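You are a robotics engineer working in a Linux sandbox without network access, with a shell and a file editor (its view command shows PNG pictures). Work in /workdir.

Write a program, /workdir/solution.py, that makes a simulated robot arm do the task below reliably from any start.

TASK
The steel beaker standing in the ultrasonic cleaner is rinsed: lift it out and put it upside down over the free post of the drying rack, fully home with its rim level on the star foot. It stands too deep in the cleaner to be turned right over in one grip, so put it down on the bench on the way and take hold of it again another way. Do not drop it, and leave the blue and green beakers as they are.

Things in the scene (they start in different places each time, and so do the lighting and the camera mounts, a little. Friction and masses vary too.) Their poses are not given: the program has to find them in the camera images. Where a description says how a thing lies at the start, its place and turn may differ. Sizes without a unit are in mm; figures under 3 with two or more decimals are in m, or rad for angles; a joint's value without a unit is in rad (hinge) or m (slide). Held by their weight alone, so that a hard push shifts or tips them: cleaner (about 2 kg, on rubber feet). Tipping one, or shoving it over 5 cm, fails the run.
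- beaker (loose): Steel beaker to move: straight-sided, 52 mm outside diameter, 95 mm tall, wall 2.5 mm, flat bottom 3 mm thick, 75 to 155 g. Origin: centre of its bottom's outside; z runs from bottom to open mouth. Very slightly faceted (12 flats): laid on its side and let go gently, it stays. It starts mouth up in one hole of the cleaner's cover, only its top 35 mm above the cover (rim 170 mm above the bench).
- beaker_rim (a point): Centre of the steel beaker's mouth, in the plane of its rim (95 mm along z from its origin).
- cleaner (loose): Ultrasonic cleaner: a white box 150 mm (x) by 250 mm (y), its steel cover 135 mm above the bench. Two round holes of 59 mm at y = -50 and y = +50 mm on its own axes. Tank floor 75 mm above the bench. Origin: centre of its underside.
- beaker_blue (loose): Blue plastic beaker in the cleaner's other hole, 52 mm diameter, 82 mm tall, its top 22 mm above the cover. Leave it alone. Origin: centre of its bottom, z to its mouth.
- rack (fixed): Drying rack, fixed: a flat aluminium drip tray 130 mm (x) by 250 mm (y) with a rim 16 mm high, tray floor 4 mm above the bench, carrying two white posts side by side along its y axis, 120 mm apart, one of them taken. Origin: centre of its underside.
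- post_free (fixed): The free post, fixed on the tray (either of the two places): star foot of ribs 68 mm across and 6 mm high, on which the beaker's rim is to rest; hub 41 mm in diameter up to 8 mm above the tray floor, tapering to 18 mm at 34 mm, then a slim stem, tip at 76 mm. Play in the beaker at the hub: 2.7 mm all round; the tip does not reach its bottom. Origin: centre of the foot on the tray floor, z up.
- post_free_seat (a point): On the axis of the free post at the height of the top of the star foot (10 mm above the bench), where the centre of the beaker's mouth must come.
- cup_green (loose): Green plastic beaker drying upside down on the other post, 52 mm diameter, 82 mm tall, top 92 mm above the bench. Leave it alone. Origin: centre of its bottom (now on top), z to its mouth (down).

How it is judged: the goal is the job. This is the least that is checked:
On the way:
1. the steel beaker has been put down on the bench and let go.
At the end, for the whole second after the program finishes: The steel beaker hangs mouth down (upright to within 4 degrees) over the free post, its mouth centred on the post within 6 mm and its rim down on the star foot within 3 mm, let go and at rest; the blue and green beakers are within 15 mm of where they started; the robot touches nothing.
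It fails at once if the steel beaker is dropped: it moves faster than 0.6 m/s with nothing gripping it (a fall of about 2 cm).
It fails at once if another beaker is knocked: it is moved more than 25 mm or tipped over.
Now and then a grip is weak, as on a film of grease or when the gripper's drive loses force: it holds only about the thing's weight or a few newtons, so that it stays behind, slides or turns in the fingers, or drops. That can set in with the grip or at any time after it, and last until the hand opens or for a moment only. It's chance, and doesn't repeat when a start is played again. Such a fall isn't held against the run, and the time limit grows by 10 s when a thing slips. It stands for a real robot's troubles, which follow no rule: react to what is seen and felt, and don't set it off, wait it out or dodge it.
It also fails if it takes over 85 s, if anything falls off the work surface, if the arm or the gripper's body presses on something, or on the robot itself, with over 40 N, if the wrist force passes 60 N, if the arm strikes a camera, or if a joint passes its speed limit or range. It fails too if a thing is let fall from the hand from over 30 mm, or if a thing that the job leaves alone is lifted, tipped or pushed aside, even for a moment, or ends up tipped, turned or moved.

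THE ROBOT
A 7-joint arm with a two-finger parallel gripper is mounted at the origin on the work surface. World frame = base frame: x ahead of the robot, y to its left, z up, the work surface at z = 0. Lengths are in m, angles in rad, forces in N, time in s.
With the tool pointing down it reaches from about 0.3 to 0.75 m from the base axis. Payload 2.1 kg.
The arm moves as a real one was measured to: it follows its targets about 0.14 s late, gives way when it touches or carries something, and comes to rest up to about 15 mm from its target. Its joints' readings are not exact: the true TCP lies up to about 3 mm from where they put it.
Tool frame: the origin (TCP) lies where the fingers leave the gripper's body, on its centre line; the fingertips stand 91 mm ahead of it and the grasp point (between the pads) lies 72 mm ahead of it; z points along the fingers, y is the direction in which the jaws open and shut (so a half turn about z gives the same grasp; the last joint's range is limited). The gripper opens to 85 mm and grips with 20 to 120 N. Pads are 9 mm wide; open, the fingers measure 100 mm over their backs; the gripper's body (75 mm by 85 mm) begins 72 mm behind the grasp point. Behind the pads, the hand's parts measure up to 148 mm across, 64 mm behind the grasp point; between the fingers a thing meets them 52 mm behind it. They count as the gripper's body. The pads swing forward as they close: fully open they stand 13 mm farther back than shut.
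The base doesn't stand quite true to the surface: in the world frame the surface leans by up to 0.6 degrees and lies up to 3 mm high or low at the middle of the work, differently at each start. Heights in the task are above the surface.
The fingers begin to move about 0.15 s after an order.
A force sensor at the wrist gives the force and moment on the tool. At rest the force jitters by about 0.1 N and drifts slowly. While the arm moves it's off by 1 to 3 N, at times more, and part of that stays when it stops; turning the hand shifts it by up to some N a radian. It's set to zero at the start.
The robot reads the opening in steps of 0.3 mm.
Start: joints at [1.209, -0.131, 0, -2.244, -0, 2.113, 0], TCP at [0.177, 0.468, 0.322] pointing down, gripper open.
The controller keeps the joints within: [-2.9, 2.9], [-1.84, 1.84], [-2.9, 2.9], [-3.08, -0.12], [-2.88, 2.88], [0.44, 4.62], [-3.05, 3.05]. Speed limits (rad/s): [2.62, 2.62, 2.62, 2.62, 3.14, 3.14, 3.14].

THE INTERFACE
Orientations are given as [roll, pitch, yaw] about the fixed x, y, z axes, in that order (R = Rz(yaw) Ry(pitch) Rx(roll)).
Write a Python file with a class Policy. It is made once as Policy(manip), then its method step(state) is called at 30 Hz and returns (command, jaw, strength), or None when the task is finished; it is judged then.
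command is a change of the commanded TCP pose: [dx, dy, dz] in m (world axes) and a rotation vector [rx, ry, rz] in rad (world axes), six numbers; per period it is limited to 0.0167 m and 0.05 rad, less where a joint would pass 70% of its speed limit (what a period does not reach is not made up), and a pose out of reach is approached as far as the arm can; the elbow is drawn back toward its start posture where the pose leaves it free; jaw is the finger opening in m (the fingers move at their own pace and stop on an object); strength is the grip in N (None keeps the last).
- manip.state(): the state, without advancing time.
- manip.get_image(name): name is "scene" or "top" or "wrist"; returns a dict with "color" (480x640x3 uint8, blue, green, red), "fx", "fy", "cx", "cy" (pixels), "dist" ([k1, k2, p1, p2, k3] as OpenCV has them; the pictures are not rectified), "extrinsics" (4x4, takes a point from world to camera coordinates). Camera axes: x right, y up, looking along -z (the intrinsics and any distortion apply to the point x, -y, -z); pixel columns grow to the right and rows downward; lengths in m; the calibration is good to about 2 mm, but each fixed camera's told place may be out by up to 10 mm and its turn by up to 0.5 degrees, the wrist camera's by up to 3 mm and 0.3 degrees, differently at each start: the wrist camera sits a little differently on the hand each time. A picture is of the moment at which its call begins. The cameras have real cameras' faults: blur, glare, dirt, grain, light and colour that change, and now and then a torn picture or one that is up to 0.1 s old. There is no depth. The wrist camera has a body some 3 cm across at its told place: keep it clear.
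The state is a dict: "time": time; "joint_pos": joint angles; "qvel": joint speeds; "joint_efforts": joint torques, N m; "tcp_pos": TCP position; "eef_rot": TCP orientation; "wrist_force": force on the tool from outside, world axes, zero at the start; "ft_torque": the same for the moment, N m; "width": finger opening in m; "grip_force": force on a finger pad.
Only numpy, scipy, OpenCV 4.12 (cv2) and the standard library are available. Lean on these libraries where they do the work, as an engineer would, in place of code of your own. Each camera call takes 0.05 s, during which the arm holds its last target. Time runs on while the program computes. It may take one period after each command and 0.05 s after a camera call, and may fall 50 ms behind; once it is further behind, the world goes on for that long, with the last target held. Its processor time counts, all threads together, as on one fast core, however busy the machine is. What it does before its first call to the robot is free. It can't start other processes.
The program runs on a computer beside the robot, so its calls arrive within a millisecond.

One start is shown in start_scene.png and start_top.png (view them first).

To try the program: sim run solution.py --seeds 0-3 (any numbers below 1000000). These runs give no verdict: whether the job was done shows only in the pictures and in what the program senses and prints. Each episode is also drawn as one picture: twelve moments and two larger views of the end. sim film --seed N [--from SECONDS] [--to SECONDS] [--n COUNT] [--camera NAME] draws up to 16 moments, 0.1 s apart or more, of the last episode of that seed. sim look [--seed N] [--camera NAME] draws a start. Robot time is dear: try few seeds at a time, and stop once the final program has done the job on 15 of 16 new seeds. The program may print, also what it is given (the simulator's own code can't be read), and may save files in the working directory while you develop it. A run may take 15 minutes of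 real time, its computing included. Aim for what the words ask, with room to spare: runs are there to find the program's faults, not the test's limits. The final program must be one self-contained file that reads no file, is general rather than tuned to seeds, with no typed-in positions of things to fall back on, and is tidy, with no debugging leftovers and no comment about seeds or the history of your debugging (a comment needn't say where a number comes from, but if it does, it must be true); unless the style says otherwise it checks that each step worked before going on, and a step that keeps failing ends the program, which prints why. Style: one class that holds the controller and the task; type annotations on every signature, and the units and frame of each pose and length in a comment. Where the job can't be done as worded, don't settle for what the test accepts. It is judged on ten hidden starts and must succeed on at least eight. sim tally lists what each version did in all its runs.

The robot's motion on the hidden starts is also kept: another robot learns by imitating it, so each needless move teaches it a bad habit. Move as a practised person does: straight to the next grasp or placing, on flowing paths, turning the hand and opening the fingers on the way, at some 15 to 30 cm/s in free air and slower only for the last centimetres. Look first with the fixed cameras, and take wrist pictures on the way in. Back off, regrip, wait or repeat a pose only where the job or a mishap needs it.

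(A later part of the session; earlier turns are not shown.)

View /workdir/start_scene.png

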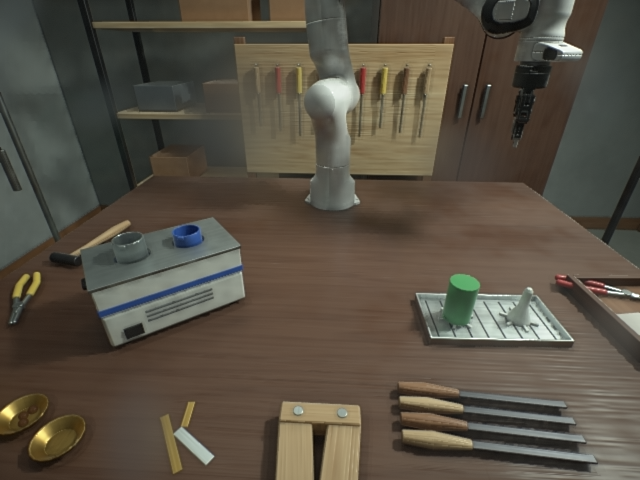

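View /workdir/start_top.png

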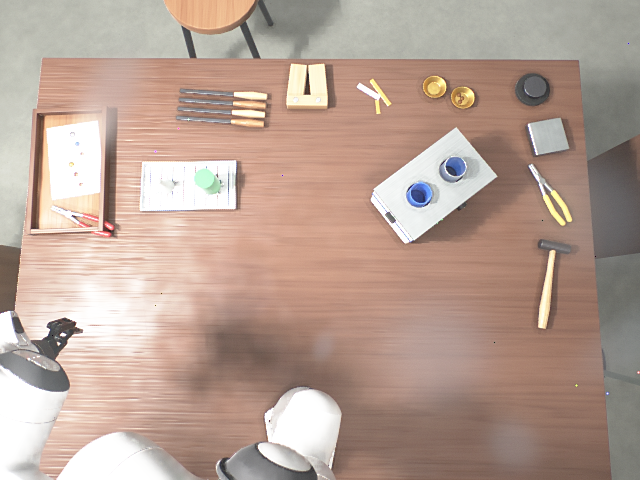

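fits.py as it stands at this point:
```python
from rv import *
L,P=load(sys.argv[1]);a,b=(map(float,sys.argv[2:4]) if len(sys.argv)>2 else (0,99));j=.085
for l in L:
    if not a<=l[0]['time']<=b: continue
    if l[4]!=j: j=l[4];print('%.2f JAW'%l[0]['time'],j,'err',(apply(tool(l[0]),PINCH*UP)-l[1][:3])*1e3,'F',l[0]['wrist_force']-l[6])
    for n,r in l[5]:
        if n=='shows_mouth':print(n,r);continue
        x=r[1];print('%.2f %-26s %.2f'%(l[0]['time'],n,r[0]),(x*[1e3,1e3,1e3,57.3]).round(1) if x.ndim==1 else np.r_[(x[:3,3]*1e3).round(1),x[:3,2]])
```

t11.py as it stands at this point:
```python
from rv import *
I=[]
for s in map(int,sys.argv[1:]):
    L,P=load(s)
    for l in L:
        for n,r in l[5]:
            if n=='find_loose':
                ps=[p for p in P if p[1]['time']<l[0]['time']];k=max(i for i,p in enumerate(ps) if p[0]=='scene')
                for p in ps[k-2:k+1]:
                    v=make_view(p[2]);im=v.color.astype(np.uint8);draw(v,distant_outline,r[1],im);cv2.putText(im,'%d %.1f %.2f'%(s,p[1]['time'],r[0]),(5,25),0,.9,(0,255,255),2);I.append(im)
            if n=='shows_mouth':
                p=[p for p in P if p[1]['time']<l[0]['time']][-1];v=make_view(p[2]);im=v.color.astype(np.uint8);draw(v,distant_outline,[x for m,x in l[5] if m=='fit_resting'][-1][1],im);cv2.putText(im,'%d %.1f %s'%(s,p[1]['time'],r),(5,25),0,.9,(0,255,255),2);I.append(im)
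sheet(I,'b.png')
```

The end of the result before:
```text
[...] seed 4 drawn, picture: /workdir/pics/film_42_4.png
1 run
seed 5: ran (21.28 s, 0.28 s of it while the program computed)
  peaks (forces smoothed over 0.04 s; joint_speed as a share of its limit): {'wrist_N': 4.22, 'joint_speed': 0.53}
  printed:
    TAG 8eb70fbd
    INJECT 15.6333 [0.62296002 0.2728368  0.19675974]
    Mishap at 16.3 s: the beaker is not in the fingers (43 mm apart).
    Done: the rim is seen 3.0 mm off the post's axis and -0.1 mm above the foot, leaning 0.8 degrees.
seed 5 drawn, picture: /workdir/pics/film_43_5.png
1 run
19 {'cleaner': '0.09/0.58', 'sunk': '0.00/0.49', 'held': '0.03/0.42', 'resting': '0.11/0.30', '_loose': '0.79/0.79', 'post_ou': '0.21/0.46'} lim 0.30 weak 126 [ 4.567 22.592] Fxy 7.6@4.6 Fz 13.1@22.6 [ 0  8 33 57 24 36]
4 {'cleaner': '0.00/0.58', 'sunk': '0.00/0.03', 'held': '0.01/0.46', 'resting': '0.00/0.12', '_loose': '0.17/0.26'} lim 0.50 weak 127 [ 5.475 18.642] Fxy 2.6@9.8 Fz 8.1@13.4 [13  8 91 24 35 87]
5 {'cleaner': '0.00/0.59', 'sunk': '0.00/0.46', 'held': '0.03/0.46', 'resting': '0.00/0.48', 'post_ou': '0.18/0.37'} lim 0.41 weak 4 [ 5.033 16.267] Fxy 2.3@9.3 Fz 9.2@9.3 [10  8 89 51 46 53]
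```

```bash
cd /workdir; python3 fits.py 4 13.5 27; echo; python3 fits.py 19 5 14; python3 rv.py 4 13.5 22 1; cp b.png c.png; python3 rv.py 19 6 14 1; cp b.png d.png; python3 t11.py 4
```

View /workdir/c.png

View /workdir/b.png

View /workdir/d.png

```text
13.51 JAW 0.0 err [ 2.668 -0.929 -0.239] F [-0.054 -0.048 -0.351]
13.59 fit_held                   0.48 [ -19.     0.6   94.9 -135. ]
13.94 fit_held                   0.48 [ -19.     0.7   94.5 -135.2]
14.29 fit_held                   0.48 [ -18.8    0.7   94.6 -135.1]
14.64 fit_held                   0.57 [ -18.8    0.7   94.6 -135.4]
14.96 fit_held                   0.67 [ -10.3    0.9  108.2 -158.2]
15.28 fit_held                   0.42 [ 14.1  -0.4  86.9 143.3]
15.36 fit_held                   0.31 [  3.6  -2.4  88.9 146.9]
15.71 fit_held                   0.02 [ 18.1   2.   83.  142.4]
16.06 fit_held                   0.45 [  2.9  -2.5  84.  164.3]
16.14 fit_held                   0.45 [ 20.3  -0.5 103.5 162.8]
16.49 fit_held                   0.03 [  7.    1.8  88.1 164.3]
16.84 fit_held                   0.01 [  0.3   0.   80.5 165.4]
17.19 fit_held                   0.04 [  6.4  -3.1  87.3 164.4]
17.51 fit_held                   0.02 [  3.2  -3.9  82.9 163.8]
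18.68 JAW 0.085 err [0.148 0.01  2.73 ] F [-0.513 -0.009  0.041]
19.62 fit_resting                0.12 [549.4    40.3    42.6     0.001  -0.     -1.   ]
19.91 fit_resting                0.11 [551.7    50.2    37.8    -0.005  -0.     -1.   ]
20.19 fit_resting                0.11 [556.7    52.7    47.3     0.001   0.001  -1.   ]
20.48 fit_resting                0.13 [532.9  50.   47.6  -0.   -0.   -1. ]
20.76 fit_resting                0.10 [533.4    38.7    48.     -0.001   0.     -1.   ]
21.14 fit_resting                0.10 [525.9    32.4    41.8    -0.002  -0.001  -1.   ]
21.14 fit_resting                0.10 [526.8    39.2    38.6     0.013   0.013  -1.   ]
21.14 fit_resting                0.11 [527.6    35.4    37.6     0.009   0.007  -1.   ]
21.27 fit_resting                0.09 [525.9    31.9    37.1     0.004  -0.004  -1.   ]
21.27 fit_resting                0.10 [525.9    31.9    36.4     0.009  -0.008  -1.   ]
25.57 fit_holder_cleaner_outline 0.00 [ 528.3 -367.7    2.7    0.     0.     1. ]
25.57 fit_sunk                   0.00 [ 513.2 -420.8  125.2    0.     0.     1. ]
25.57 fit_holder_cleaner_outline 0.01 [ 528.3 -367.7    2.7    0.     0.     1. ]
25.57 fit_sunk                   0.00 [ 513.2 -420.8  125.2    0.     0.     1. ]
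25.57 fit_resting                0.30 [635.5   182.8    57.3     0.018  -0.084  -0.996]
25.57 fit_resting                0.29 [635.4   182.9    57.3     0.021  -0.082  -0.996]
25.57 find_loose                 0.26 [594.    182.     25.4    -0.159   0.987   0.   ]

5.02 JAW 0.0 err [  0.555   0.673 -24.252] F [ 0.209 -0.403 -2.383]
5.10 fit_held                   0.39 [ 21.5   1.6 102.6 -42.4]
5.45 fit_held                   0.47 [ 22.    2.5 100.  -44.3]
5.80 fit_held                   0.41 [ 22.2   2.1 101.3 -43.5]
6.12 fit_held                   0.39 [ 22.6   2.6 101.1 -43.7]
6.43 fit_held                   0.34 [ 22.3   2.4 103.5 -41.1]
6.75 fit_held                   0.39 [  3.    2.7 142.2 -11.6]
7.10 fit_held                   0.05 [ 25.3   5.5  98.4 -43.5]
7.45 fit_held                   0.03 [ 24.6   1.5 104.  -44.3]
7.80 fit_held                   0.05 [ 24.9   3.1  98.7 -43. ]
8.15 fit_held                   0.03 [ 27.9   1.8 101.8 -44. ]
9.48 JAW 0.085 err [ 0.111 -0.129  2.51 ] F [0.187 0.381 0.337]
11.27 fit_resting                0.11 [414.1   176.9    16.     -0.015  -1.      0.   ]
11.55 fit_resting                0.25 [413.4 178.3  20.5   0.   -1.   -0. ]
11.83 fit_resting                0.35 [413.6 210.5  20.5   0.   -1.    0. ]
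12.12 fit_resting                0.14 [414.1   191.2    25.3     0.025  -1.      0.   ]
12.40 fit_resting                0.21 [417.3   188.7    23.9    -0.003  -1.     -0.001]
12.87 JAW 0.0 err [ 1.4   -0.63   2.453] F [ 0.282 -0.403 -0.05 ]
13.67 JAW 0.085 err [2.19  0.473 0.057] F [ 0.012 -0.193  0.246]
```

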